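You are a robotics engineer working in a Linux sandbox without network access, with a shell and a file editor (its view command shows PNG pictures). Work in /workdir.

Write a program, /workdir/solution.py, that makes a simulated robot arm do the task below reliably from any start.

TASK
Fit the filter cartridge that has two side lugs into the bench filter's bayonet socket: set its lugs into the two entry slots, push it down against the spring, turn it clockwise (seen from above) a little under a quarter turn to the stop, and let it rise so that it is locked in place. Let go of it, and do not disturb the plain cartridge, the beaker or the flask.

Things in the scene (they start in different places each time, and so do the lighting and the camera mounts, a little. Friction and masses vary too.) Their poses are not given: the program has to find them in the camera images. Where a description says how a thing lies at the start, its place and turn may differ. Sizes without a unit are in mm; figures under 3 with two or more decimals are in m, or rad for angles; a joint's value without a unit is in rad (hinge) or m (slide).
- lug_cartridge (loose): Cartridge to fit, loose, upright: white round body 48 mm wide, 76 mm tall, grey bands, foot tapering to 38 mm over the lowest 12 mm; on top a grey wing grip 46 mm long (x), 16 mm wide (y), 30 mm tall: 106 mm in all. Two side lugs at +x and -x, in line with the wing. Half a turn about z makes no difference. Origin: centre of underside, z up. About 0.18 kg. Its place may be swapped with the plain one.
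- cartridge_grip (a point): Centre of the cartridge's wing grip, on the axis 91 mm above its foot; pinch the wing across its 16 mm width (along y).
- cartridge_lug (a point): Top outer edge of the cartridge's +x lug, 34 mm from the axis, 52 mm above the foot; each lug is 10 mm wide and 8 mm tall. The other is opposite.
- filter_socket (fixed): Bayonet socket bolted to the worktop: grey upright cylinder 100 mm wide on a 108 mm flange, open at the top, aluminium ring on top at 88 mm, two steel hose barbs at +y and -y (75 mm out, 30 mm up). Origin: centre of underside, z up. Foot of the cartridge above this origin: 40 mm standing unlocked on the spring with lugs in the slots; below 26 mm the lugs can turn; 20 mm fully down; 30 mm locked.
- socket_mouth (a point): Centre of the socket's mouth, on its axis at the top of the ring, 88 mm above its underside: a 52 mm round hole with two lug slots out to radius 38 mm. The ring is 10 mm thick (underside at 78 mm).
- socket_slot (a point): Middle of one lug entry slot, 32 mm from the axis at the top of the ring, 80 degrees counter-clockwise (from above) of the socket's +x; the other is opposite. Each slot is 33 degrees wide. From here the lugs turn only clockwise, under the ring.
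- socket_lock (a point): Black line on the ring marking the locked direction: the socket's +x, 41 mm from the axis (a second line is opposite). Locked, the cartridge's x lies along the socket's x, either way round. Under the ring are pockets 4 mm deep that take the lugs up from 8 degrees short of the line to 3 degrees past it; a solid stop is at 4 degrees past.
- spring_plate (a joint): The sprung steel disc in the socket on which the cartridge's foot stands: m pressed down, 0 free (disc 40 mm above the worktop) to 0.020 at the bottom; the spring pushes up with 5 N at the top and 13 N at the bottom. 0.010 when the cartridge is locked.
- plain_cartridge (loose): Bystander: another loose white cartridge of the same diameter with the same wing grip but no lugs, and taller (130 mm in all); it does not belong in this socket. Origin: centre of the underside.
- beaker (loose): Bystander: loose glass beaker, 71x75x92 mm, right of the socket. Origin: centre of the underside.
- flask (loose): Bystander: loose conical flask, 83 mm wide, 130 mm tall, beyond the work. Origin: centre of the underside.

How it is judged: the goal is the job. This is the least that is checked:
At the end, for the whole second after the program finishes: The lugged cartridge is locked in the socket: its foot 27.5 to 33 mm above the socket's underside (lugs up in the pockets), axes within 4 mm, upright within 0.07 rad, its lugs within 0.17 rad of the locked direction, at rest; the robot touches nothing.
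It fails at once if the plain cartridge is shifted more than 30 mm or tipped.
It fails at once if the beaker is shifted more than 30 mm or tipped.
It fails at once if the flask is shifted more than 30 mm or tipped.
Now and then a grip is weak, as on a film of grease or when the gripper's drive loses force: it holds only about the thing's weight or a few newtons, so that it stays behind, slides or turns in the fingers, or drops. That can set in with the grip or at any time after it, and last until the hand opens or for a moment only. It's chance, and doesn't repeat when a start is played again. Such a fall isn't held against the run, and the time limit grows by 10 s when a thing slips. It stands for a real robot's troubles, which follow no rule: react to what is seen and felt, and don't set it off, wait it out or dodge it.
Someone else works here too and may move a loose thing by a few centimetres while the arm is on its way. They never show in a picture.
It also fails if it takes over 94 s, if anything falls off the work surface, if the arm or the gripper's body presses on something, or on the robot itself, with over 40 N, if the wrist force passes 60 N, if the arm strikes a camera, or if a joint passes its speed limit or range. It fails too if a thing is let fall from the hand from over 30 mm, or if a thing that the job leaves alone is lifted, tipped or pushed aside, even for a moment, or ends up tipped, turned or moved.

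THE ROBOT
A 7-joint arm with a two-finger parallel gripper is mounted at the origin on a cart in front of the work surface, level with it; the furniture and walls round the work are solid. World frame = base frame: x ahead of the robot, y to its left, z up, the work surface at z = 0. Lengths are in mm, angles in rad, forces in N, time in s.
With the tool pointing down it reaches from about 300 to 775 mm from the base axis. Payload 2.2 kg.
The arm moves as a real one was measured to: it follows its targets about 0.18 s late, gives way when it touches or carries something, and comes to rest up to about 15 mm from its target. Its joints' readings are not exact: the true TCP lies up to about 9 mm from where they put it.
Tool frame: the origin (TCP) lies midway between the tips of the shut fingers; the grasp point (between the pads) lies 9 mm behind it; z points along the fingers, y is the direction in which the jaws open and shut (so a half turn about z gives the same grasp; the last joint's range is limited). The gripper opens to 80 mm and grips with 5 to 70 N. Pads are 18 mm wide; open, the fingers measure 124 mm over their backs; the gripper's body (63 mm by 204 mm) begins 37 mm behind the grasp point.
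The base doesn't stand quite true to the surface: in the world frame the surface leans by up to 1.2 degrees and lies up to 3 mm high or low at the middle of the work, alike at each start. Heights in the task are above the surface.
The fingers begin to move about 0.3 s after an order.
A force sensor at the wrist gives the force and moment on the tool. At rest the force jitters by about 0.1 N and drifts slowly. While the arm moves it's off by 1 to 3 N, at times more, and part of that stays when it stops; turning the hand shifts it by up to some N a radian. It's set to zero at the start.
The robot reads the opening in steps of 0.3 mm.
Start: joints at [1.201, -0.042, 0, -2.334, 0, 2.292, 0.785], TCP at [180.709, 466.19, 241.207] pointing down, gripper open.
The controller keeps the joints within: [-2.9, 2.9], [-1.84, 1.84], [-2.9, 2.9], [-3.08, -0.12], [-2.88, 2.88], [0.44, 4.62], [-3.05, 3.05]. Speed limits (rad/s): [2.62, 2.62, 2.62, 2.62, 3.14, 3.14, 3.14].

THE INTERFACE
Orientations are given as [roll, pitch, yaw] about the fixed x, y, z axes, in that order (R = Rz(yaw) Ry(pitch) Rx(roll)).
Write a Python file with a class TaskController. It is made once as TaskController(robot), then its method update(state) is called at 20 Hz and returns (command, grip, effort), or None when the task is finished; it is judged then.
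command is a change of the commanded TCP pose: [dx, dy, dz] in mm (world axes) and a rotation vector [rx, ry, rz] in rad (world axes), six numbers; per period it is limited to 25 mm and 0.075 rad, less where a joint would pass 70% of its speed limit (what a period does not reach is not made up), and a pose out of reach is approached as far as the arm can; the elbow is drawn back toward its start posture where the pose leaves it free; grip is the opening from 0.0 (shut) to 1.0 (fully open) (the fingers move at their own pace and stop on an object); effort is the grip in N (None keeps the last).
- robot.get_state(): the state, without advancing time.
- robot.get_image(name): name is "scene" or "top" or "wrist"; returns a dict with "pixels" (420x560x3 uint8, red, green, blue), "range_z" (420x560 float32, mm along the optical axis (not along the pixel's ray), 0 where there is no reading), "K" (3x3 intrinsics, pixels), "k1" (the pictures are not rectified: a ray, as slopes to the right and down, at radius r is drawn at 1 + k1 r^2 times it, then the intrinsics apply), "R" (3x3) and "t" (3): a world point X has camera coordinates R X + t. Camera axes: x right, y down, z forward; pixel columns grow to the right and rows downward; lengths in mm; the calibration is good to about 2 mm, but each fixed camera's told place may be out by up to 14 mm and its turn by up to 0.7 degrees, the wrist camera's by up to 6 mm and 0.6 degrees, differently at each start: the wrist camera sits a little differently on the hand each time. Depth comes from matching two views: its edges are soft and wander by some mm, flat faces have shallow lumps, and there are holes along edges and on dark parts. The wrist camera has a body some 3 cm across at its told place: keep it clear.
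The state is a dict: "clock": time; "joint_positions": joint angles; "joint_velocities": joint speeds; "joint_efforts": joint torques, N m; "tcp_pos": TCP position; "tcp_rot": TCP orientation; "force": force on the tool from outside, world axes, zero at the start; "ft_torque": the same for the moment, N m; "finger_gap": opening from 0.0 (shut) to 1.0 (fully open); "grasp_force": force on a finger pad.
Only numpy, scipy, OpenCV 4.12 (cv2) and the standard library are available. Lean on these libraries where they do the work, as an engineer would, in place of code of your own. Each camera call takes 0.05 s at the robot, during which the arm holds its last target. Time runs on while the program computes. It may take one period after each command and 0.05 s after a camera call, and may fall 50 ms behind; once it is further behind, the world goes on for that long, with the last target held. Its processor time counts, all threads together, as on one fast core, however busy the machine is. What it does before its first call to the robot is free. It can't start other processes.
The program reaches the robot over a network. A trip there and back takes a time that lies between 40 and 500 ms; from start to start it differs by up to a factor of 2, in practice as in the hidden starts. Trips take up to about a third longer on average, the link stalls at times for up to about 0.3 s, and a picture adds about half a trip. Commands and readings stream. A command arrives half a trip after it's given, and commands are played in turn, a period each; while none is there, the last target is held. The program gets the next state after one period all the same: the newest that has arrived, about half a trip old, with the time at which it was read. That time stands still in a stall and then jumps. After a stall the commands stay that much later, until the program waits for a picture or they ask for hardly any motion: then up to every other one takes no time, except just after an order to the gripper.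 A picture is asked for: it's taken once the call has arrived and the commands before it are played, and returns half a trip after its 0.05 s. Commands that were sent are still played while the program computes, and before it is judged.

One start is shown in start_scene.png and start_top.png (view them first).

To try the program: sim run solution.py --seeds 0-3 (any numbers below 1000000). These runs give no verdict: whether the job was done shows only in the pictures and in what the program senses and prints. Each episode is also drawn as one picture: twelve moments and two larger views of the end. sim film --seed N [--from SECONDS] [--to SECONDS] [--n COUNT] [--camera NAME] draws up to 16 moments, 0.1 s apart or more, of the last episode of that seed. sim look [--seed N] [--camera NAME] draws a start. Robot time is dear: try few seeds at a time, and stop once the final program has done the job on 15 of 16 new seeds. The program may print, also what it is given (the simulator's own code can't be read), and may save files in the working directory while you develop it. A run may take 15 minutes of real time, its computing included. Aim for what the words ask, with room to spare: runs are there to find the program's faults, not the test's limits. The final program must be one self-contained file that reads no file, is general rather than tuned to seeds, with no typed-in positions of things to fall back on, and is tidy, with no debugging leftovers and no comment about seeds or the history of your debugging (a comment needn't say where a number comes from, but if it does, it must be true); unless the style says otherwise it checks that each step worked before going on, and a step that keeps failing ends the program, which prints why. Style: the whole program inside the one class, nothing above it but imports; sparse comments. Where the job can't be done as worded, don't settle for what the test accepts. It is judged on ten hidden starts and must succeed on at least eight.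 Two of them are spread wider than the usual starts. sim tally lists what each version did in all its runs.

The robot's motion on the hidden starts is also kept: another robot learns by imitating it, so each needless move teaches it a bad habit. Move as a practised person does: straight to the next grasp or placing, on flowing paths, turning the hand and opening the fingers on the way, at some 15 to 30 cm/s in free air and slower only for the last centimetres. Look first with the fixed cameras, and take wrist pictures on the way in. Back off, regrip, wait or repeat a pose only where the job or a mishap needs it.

View /workdir/start_scene.png

View /workdir/start_top.png

```bash
cd /workdir; ls -la; sim --help; sim run --help; sim film --help; sim look --help; nproc; python3 -c "import numpy,scipy,cv2,sys;print(sys.version,numpy.__version__,scipy.__version__)"; python3 -c "import matplotlib"
```

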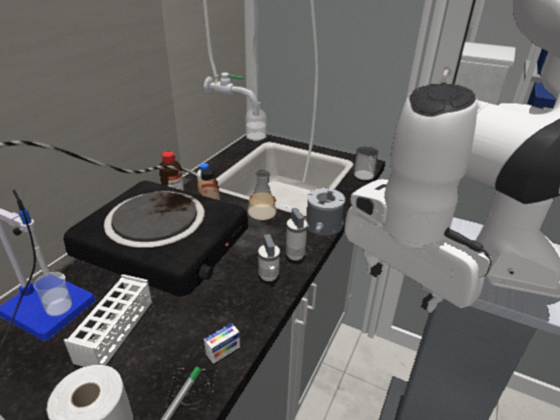

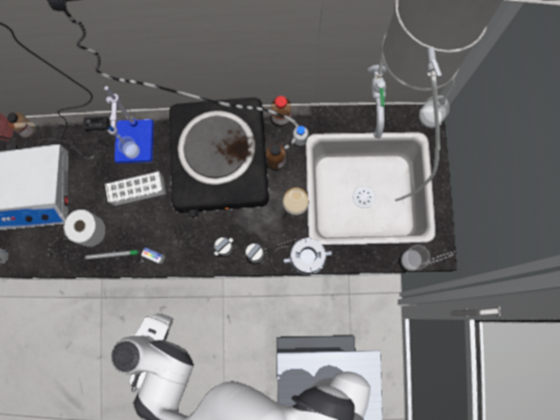

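```text
total 656
drwxr-xr-x  3 agent agent   4096 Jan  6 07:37 .
drwxr-xr-x 23 root  root    4096 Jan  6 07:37 ..
drwxr-xr-x  2 agent agent   4096 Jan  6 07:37 pics
-rw-r--r--  1 agent agent 367505 Jan  1  1970 start_scene.png
-rw-r--r--  1 agent agent 286795 Jan  1  1970 start_top.png
usage: sim [-h] {run,look,film,tally} ...

positional arguments:
  {run,look,film,tally}

options:
  -h, --help            show this help message and exit
usage: sim run [-h] [--seeds SEEDS] [--film] program

positional arguments:
  program

options:
  -h, --help     show this help message and exit
  --seeds SEEDS
  --film
usage: sim film [-h] [--seed SEED] [--from START] [--to STOP] [--n N]
                [--camera CAMERA]

options:
  -h, --help       show this help message and exit
  --seed SEED
  --from START
  --to STOP
  --n N
  --camera CAMERA
usage: sim look [-h] [--seed SEED] [--camera CAMERA]

options:
  -h, --help       show this help message and exit
  --seed SEED
  --camera CAMERA
4
3.13.15 (main, Aug  5 2026, 12:25:43) [GCC 15.3.0] 2.3.5 1.16.1
Traceback (most recent call last):
  File "<string>", line 1, in <module>
    import matplotlib
ModuleNotFoundError: No module named 'matplotlib'
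```

```bash
cd /workdir; mkdir -p data; cat > probe0.py <<'E'
import numpy as np, pickle, time, os
class TaskController:
    def __init__(s, robot):
        s.r=robot
        st=robot.get_state()
        d={'state':st}
        for n in ('top','scene','wrist'):
            d[n]=robot.get_image(n); print(n, robot.get_state()['clock'])
        k=len([f for f in os.listdir('/workdir/data') if f.startswith('s')])
        pickle.dump(d,open('/workdir/data/s%d.pkl'%k,'wb'))
        np.set_printoptions(precision=3,suppress=True)
        if k==0: print(st)
        for n in ('top','scene','wrist'):
            i=d[n]; R=np.array(i['R']); print(n,np.array(i['K']).ravel(),i['k1'],-R.T@i['t'],R.ravel())
    def update(s,st): return None
E
sim run probe0.py --seeds 0-5; ls data pics
```

```text
seed 0: ran (2.88 s)
  peaks (forces smoothed over 0.04 s; joint_speed as a share of its limit): {'wrist_N': 0.03, 'joint_speed': 0.0}
  printed:
    top 0.3417
    scene 0.8833
    wrist 1.4083
    top [543.254   0.    276.855   0.    543.254 216.627   0.      0.      1.   ] -0.20170150243819424 [ 270.053  172.129 1672.427] [-0.003 -1.     0.011 -0.985  0.001 -0.175  0.175 -0.012 -0.984]
    scene [410.461   0.    280.811   0.    410.461 202.393   0.      0.      1.   ] 0.004934212699066445 [131.963 956.592 638.615] [-0.915 -0.404 -0.018 -0.196  0.483 -0.853  0.353 -0.777 -0.522]
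    wrist [292.974   0.    275.124   0.    292.974 207.076   0.      0.      1.   ] -0.016691058979059925 [213.785 532.352 333.812] [ 0.932 -0.362  0.    -0.34  -0.877  0.34  -0.123 -0.317 -0.94 ]
seed 1: ran (3.62 s)
  peaks (forces smoothed over 0.04 s; joint_speed as a share of its limit): {'wrist_N': 0.03, 'joint_speed': 0.0}
  printed:
    top 0.4917
    scene 1.3
    wrist 2.1
    top [543.254   0.    276.855   0.    543.254 216.627   0.      0.      1.   ] -0.20170150243819424 [ 259.958  164.349 1661.648] [-0.019 -1.     0.007 -0.988  0.018 -0.156  0.156 -0.01  -0.988]
    scene [410.461   0.    280.811   0.    410.461 202.393   0.      0.      1.   ] 0.004934212699066445 [151.606 977.262 633.455] [-0.894 -0.448 -0.004 -0.232  0.47  -0.852  0.384 -0.761 -0.524]
    wrist [292.974   0.    275.124   0.    292.974 207.076   0.      0.      1.   ] -0.016691058979059925 [213.782 532.353 333.811] [ 0.932 -0.362  0.    -0.34  -0.877  0.34  -0.123 -0.317 -0.94 ]
seed 2: ran (2.83 s)
  peaks (forces smoothed over 0.04 s; joint_speed as a share of its limit): {'wrist_N': 0.03, 'joint_speed': 0.0}
  printed:
    top 0.3583
    scene 0.8667
    wrist 1.3917
    {'clock': 0.0, 'joint_positions': array([ 1.201, -0.043,  0.   , -2.333, -0.   ,  2.292,  0.785]), 'joint_velocities': array([ 0.002,  0.002,  0.002, -0.002,  0.002,  0.001,  0.   ]), 'joint_efforts': array([  0.14 , -26.362,   0.108,  20.658,   0.47 ,   2.234,   0.123]), 'tcp_pos': array([180.871, 466.549, 241.992]), 'tcp_rot': array([ 3.142, -0.002,  1.201]), 'force': array([0., 0., 0.]), 'ft_torque': array([ 0.001,  0.005, -0.003]), 'grasp_force': 0.0, 'finger_gap': 1.0001490683229814}
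    top [543.254   0.    276.855   0.    543.254 216.627   0.      0.      1.   ] -0.20170150243819424 [ 253.162  153.382 1699.554] [-0.03  -1.     0.    -0.984  0.03  -0.176  0.176 -0.006 -0.984]
    scene [410.461   0.    280.811   0.    410.461 202.393   0.      0.      1.   ] 0.004934212699066445 [124.734 962.744 639.198] [-0.899 -0.438  0.002 -0.233  0.475 -0.849  0.37  -0.764 -0.529]
    wrist [292.974   0.    275.124   0.    292.974 207.076   0.      0.      1.   ] -0.016691058979059925 [213.782 532.351 333.813] [ 0.932 -0.362  0.    -0.34  -0.877  0.34  -0.123 -0.317 -0.94 ]
seed 3: ran (3.04 s)
  peaks (forces smoothed over 0.04 s; joint_speed as a share of its limit): {'wrist_N': 0.03, 'joint_speed': 0.0}
  printed:
    top 0.4
    scene 0.9417
    wrist 1.575
    top [543.254   0.    276.855   0.    543.254 216.627   0.      0.      1.   ] -0.20170150243819424 [ 267.496  153.385 1692.813] [-0.012 -1.     0.011 -0.987  0.01  -0.162  0.162 -0.013 -0.987]
    scene [410.461   0.    280.811   0.    410.461 202.393   0.      0.      1.   ] 0.004934212699066445 [136.879 976.275 643.93 ] [-0.893 -0.45   0.021 -0.249  0.454 -0.856  0.375 -0.769 -0.517]
    wrist [292.974   0.    275.124   0.    292.974 207.076   0.      0.      1.   ] -0.016691058979059925 [213.784 532.352 333.811] [ 0.932 -0.362  0.    -0.34  -0.877  0.34  -0.123 -0.317 -0.94 ]
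seed 4: ran (3.07 s)
  peaks (forces smoothed over 0.04 s; joint_speed as a share of its limit): {'wrist_N': 0.03, 'joint_speed': 0.0}
  printed:
    top 0.4417
    scene 0.9667
    wrist 1.6
    top [543.254   0.    276.855   0.    543.254 216.627   0.      0.      1.   ] -0.20170150243819424 [ 263.804  161.324 1654.788] [-0.038 -0.999  0.011 -0.984  0.035 -0.177  0.177 -0.017 -0.984]
    scene [410.461   0.    280.811   0.    410.461 202.393   0.      0.      1.   ] 0.004934212699066445 [142.473 984.845 662.173] [-0.898 -0.439  0.013 -0.242  0.471 -0.848  0.366 -0.765 -0.529]
    wrist [292.974   0.    275.124   0.    292.974 207.076   0.      0.      1.   ] -0.016691058979059925 [213.78  532.354 333.811] [ 0.932 -0.362  0.    -0.34  -0.877  0.34  -0.123 -0.317 -0.94 ]
seed 5: ran (2.94 s)
  peaks (forces smoothed over 0.04 s; joint_speed as a share of its limit): {'wrist_N': 0.03, 'joint_speed': 0.0}
  printed:
    top 0.5
    scene 0.9917
    wrist 1.475
    top [543.254   0.    276.855   0.    543.254 216.627   0.      0.      1.   ] -0.20170150243819424 [ 240.667  160.387 1687.108] [-0.025 -1.     0.01  -0.983  0.023 -0.183  0.183 -0.015 -0.983]
    scene [410.461   0.    280.811   0.    410.461 202.393   0.      0.      1.   ] 0.004934212699066445 [142.688 989.286 636.245] [-0.892 -0.451 -0.004 -0.219  0.441 -0.87   0.395 -0.776 -0.492]
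    wrist [292.974   0.    275.124   0.    292.974 207.076   0.      0.      1.   ] -0.016691058979059925 [213.784 532.35  333.813] [ 0.932 -0.362  0.    -0.34  -0.877  0.34  -0.123 -0.317 -0.94 ]
6 run
data:
s0.pkl
s1.pkl
s2.pkl
s3.pkl
s4.pkl
s5.pkl

pics:
```

```bash
cd /workdir; cat > tools.py <<'E'
import numpy as np, cv2, pickle
def rays(im):
    K=np.array(im['K']); v,u=np.mgrid[0:420,0:560]
    xd=(u-K[0,2])/K[0,0]; yd=(v-K[1,2])/K[1,1]; x,y=xd.copy(),yd.copy()
    for _ in range(12):
        f=1+im['k1']*(x*x+y*y); x=xd/f; y=yd/f
    return np.dstack([x,y,np.ones_like(x)])
def cloud(im):
    z=im['range_z']; P=(rays(im)*z[...,None]-np.array(im['t']))@np.array(im['R'])
    return P, z>0
def proj(im,X):
    c=np.asarray(X)@np.array(im['R']).T+np.array(im['t']); x=c[...,:2]/c[...,2:]
    x=x*(1+im['k1']*(x*x).sum(-1,keepdims=True)); K=np.array(im['K'])
    return x*[K[0,0],K[1,1]]+K[:2,2]
def hcol(P,ok,lo=-10,hi=140):
    c=cv2.applyColorMap(np.clip((P[...,2]-lo)/(hi-lo)*255,0,255).astype(np.uint8),cv2.COLORMAP_TURBO); c[~ok]=0; return c
E
cat > v0.py <<'E'
from tools import *
rows=[]
for k in range(6):
    d=pickle.load(open(f'data/s{k}.pkl','rb')); r=[]
    for n,(x0,y0) in (('top',(195,185)),('scene',(225,175))):
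        im=d[n]; P,ok=cloud(im)
        for a in (im['pixels'][...,::-1],hcol(P,ok)):
            r.append(cv2.resize(a[y0:y0+110,x0:x0+150],None,fx=3,fy=3,interpolation=cv2.INTER_CUBIC))
    rows.append(np.hstack(r))
cv2.imwrite('pics/a.png',np.vstack(rows[:3]));cv2.imwrite('pics/b.png',np.vstack(rows[3:]))
im=d['wrist'];P,ok=cloud(im);cv2.imwrite('pics/w.png',np.hstack([im['pixels'][...,::-1],hcol(P,ok)]))
E
python3 v0.py
```

View /workdir/pics/a.png

View /workdir/pics/b.png

View /workdir/pics/w.png

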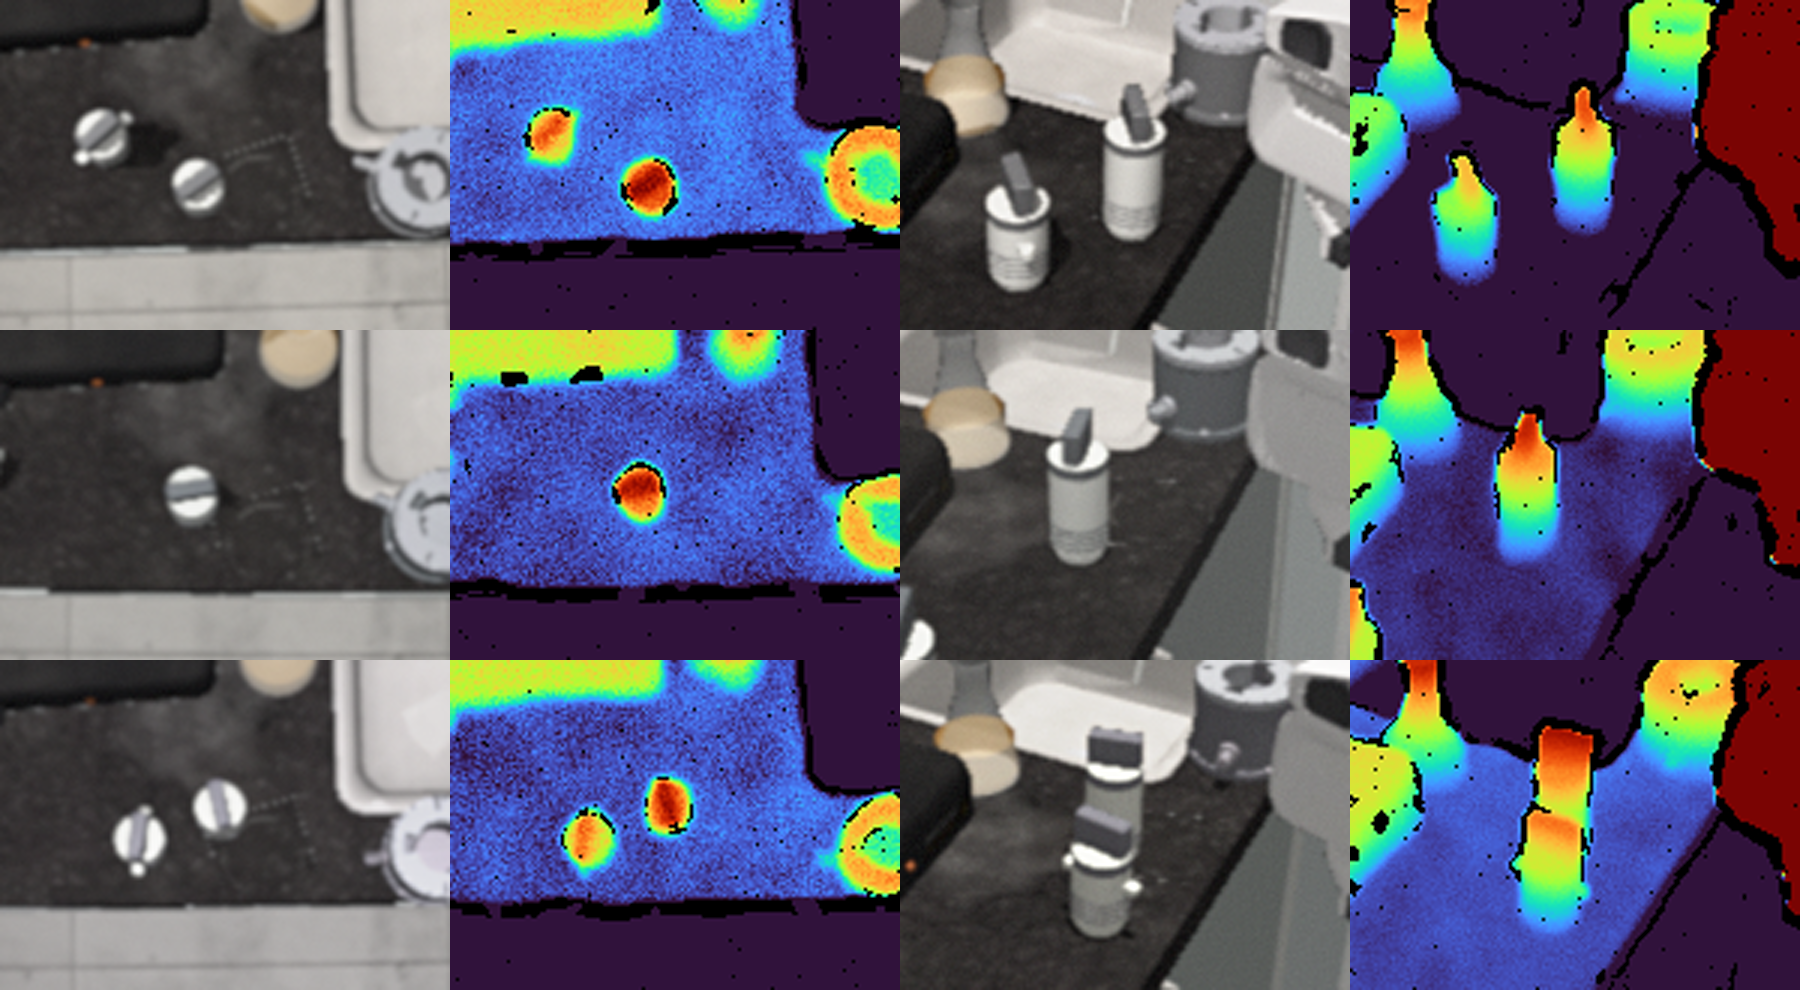

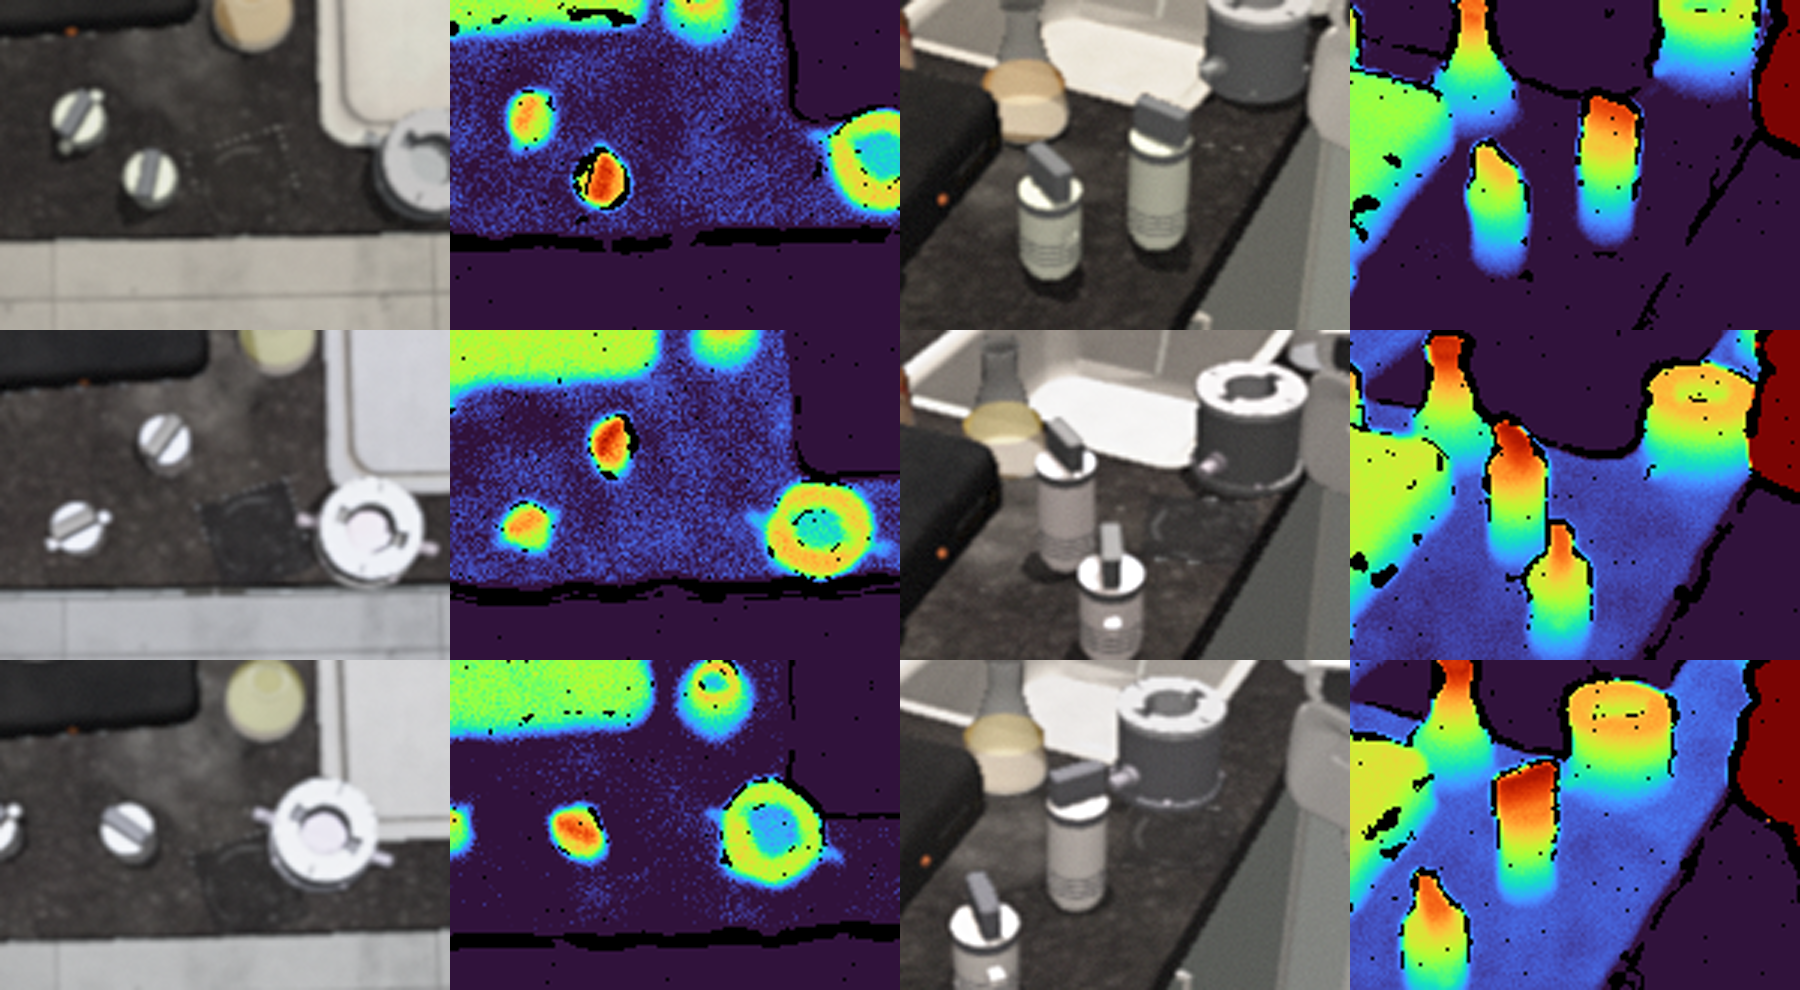

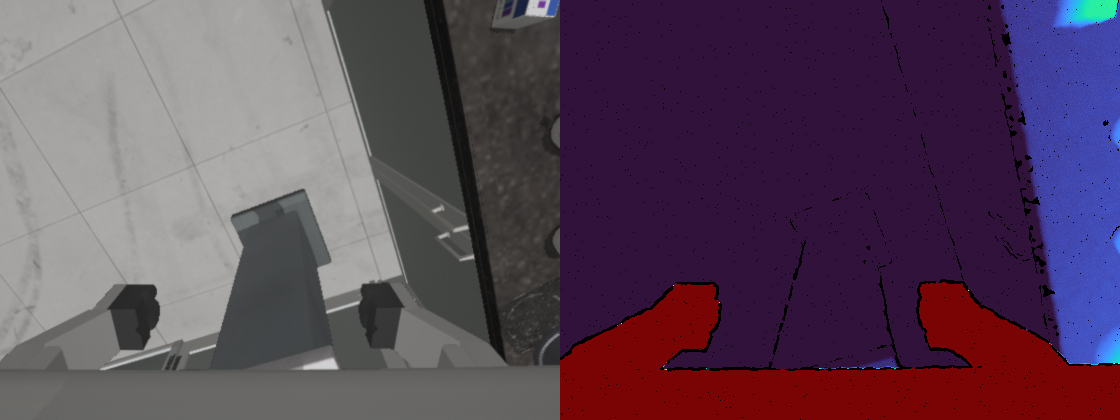

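```bash
cd /workdir; cat > v1.py <<'E'
from tools import *
from scipy import ndimage as ni
from scipy.spatial.transform import Rotation as Rot
np.set_printoptions(precision=3,suppress=True)
out=[]
for k in range(6):
    d=pickle.load(open(f'data/s{k}.pkl','rb')); im=d['top']; P,ok=cloud(im)
    st=d['state'];w=d['wrist'];Rt=Rot.from_euler('xyz',st['tcp_rot']).as_matrix()
    print('cam in tool',Rt.T@(-w['R'].T@w['t']-st['tcp_pos']),(w['R']@Rt).ravel())
    r=np.hypot(P[...,0],P[...,1]); zone=ok&(r>280)&(r<800)&(P[...,0]>250)
    Q=P[zone&(abs(P[...,2])<35)]; A=np.c_[Q[:,:2],np.ones(len(Q))]; c=np.array([0,0,np.median(Q[:,2])])
    for tol in (15,10,7,7):
        m=abs(A@c-Q[:,2])<tol; c=np.linalg.lstsq(A[m],Q[m,2],rcond=None)[0]
    print(k,'plane',c,np.std((A@c-Q[:,2])[m]))
    H=P[...,2]-P[...,:2]@c[:2]-c[2]
    lab,n=ni.label(zone&(H>60)&(H<200))
    for i in range(1,n+1):
        m=lab==i
        if m.sum()<40: continue
        p=P[m];col=im['pixels'][m].astype(float)
        print('  ',m.sum(),p[:,:2].mean(0).round(),np.sqrt(np.linalg.eigvalsh(np.cov(p[:,:2].T))).round(1),np.percentile(H[m],[25,50,90]).round(),col.mean(0).round(),np.percentile(col.min(1),80))
    P[...,2]=H
    out.append(np.hstack([im['pixels'][60:300,:,::-1],hcol(P,ok)[60:300]]))
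cv2.imwrite('pics/a.png',np.vstack(out))
E
python3 v1.py
```

View /workdir/pics/a.png

```text
cam in tool [ 73.394   6.901 -91.705] [-0.001  1.    -0.    -0.94  -0.001 -0.342 -0.342  0.     0.94 ]
0 plane [ 0.012 -0.007  4.24 ] 3.549300923452549
   3575 [680. 296.] [34.7 87.6] [72. 76. 89.] [65. 62. 60.] 78.0
   1877 [ 499. -410.] [  4.6 109.4] [ 96. 134. 187.] [ 97. 100.  99.] 94.0
   200 [659. 109.] [13.4 14.7] [72. 81. 94.] [195. 176. 147.] 161.0
   183 [506. 290.] [10.1 12.6] [ 74.  87. 103.] [155. 155. 154.] 196.6
   659 [455. -33.] [28.3 28.6] [75. 83. 90.] [181. 182. 186.] 196.0
   67 [ 479. -269.] [ 5.7 19. ] [65. 68. 75.] [91. 90. 89.] 97.0
   222 [448. 194.] [11.5 13.6] [ 96. 108. 127.] [161. 161. 159.] 213.0
   146 [ 291. -403.] [2.1 8.6] [ 98. 136. 188.] [128. 128. 127.] 129.0
   98 [ 260. -377.] [ 2.7 24.6] [118. 146. 187.] [119. 118. 115.] 126.0
cam in tool [ 73.397   6.9   -91.704] [-0.001  1.    -0.    -0.94  -0.001 -0.342 -0.342  0.     0.94 ]
1 plane [ 0.004 -0.009  2.155] 3.56126935463386
   3757 [680. 290.] [35.8 87.6] [71. 75. 88.] [67. 64. 63.] 83.0
   2193 [ 489. -414.] [  4.  107.4] [103. 137. 187.] [95. 98. 99.] 92.0
   224 [648. 105.] [12.2 15.2] [70. 81. 97.] [189. 170. 142.] 158.0
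   185 [518. 432.] [ 9.6 12.6] [ 73.  85. 105.] [159. 162. 162.] 231.0
   207 [482. 208.] [10.8 12. ] [ 96. 108. 129.] [174. 177. 177.] 232.8
   641 [457. -38.] [24.8 29.5] [74. 82. 90.] [175. 177. 182.] 195.0
   67 [ 429. -262.] [ 5.8 16.4] [63. 67. 75.] [94. 93. 92.] 104.0
   168 [ 284. -413.] [ 3.6 10.3] [ 86. 122. 182.] [124. 125. 125.] 127.0
   48 [ 258. -360.] [3.4 3.9] [126. 147. 192.] [111. 109. 107.] 109.6
cam in tool [ 73.396   6.899 -91.704] [-0.001  1.    -0.    -0.94  -0.001 -0.342 -0.342  0.     0.94 ]
2 plane [-0.003 -0.017  7.86 ] 3.5379746380317156
   4261 [676. 282.] [38.8 89.9] [72. 77. 92.] [67. 64. 64.] 90.0
   1973 [ 488. -429.] [  4.4 105.5] [ 98. 135. 187.] [82. 84. 86.] 80.0
   215 [645.  99.] [14.1 15.8] [71. 83. 99.] [193. 174. 149.] 160.0
   201 [479. 162.] [10.9 13.3] [ 87. 105. 127.] [196. 196. 198.] 242.0
   628 [438. -59.] [26.5 28.3] [73. 81. 89.] [204. 205. 213.] 221.0
   194 [449. 241.] [10.8 12.7] [ 74.  84. 102.] [193. 193. 196.] 241.4
   166 [ 275. -418.] [ 3.8 21.2] [102. 136. 184.] [95. 94. 96.] 97.0
cam in tool [ 73.397   6.897 -91.705] [-0.001  1.    -0.    -0.94  -0.001 -0.342 -0.342  0.     0.94 ]
3 plane [-0.001 -0.002 -5.641] 3.513953744329961
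   4044 [667. 312.] [36.9 89.2] [72. 76. 89.] [65. 62. 58.] 83.0
   2469 [ 476. -396.] [  5.7 127.5] [ 98. 133. 187.] [79. 81. 78.] 79.0
   192 [610. 142.] [13.5 14.7] [68. 79. 95.] [188. 170. 138.] 147.0
   174 [492. 314.] [ 9.6 12.4] [ 72.  82. 102.] [162. 164. 157.] 204.4
   605 [444. -32.] [26.6 28.6] [75. 81. 90.] [184. 183. 183.] 196.0
   58 [ 451. -234.] [ 5.5 16.2] [65. 67. 73.] [79. 77. 74.] 79.0
   182 [426. 241.] [10.3 13.2] [ 93. 107. 125.] [158. 160. 153.] 203.8
cam in tool [ 73.397   6.901 -91.707] [-0.001  1.    -0.    -0.94  -0.001 -0.342 -0.342  0.     0.94 ]
4 plane [-0.005 -0.01   0.43 ] 3.5198639110606122
   4087 [673. 293.] [38.  90.5] [73. 77. 93.] [64. 62. 63.] 87.0
   2085 [ 487. -413.] [  4.3 113.3] [ 98. 133. 187.] [64. 64. 64.] 62.0
   205 [647. 102.] [12.6 16.1] [69. 80. 98.] [183. 180. 149.] 164.0
   176 [520. 223.] [ 9.4 13.1] [ 85. 102. 126.] [173. 173. 178.] 229.0
   606 [432.  18.] [25.7 28.4] [74. 82. 91.] [221. 223. 228.] 239.0
   56 [ 442. -253.] [ 6.2 17. ] [65. 68. 73.] [78. 74. 73.] 76.0
   159 [443. 308.] [10.1 11.3] [ 72.  84. 102.] [188. 189. 194.] 235.0
   153 [ 275. -410.] [2.6 8.8] [103. 139. 185.] [78. 77. 76.] 77.0
cam in tool [ 73.396   6.896 -91.703] [-0.001  1.    -0.    -0.94  -0.001 -0.342 -0.342  0.     0.94 ]
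5 plane [  0.     -0.008 -12.554] 3.495802502744107
   4468 [668. 296.] [39.8 90.6] [72. 76. 89.] [67. 64. 64.] 91.0
   2136 [ 485. -411.] [  5.  116.3] [ 97. 131. 187.] [73. 76. 76.] 71.0
   243 [614. 113.] [14.5 14.7] [69. 80. 95.] [193. 193. 160.] 167.0
   613 [468.  65.] [27.5 27.7] [74. 81. 89.] [223. 225. 230.] 240.0
   176 [485. 386.] [10.1 11.6] [ 72.  81. 101.] [178. 179. 186.] 231.0
   217 [474. 253.] [10.7 14.2] [ 86. 102. 123.] [180. 182. 188.] 236.0
   56 [ 420. -261.] [ 5.4 17. ] [63. 66. 72.] [99. 98. 97.] 105.0
   145 [ 264. -405.] [2.7 8. ] [106. 136. 185.] [90. 90. 91.] 90.0
```

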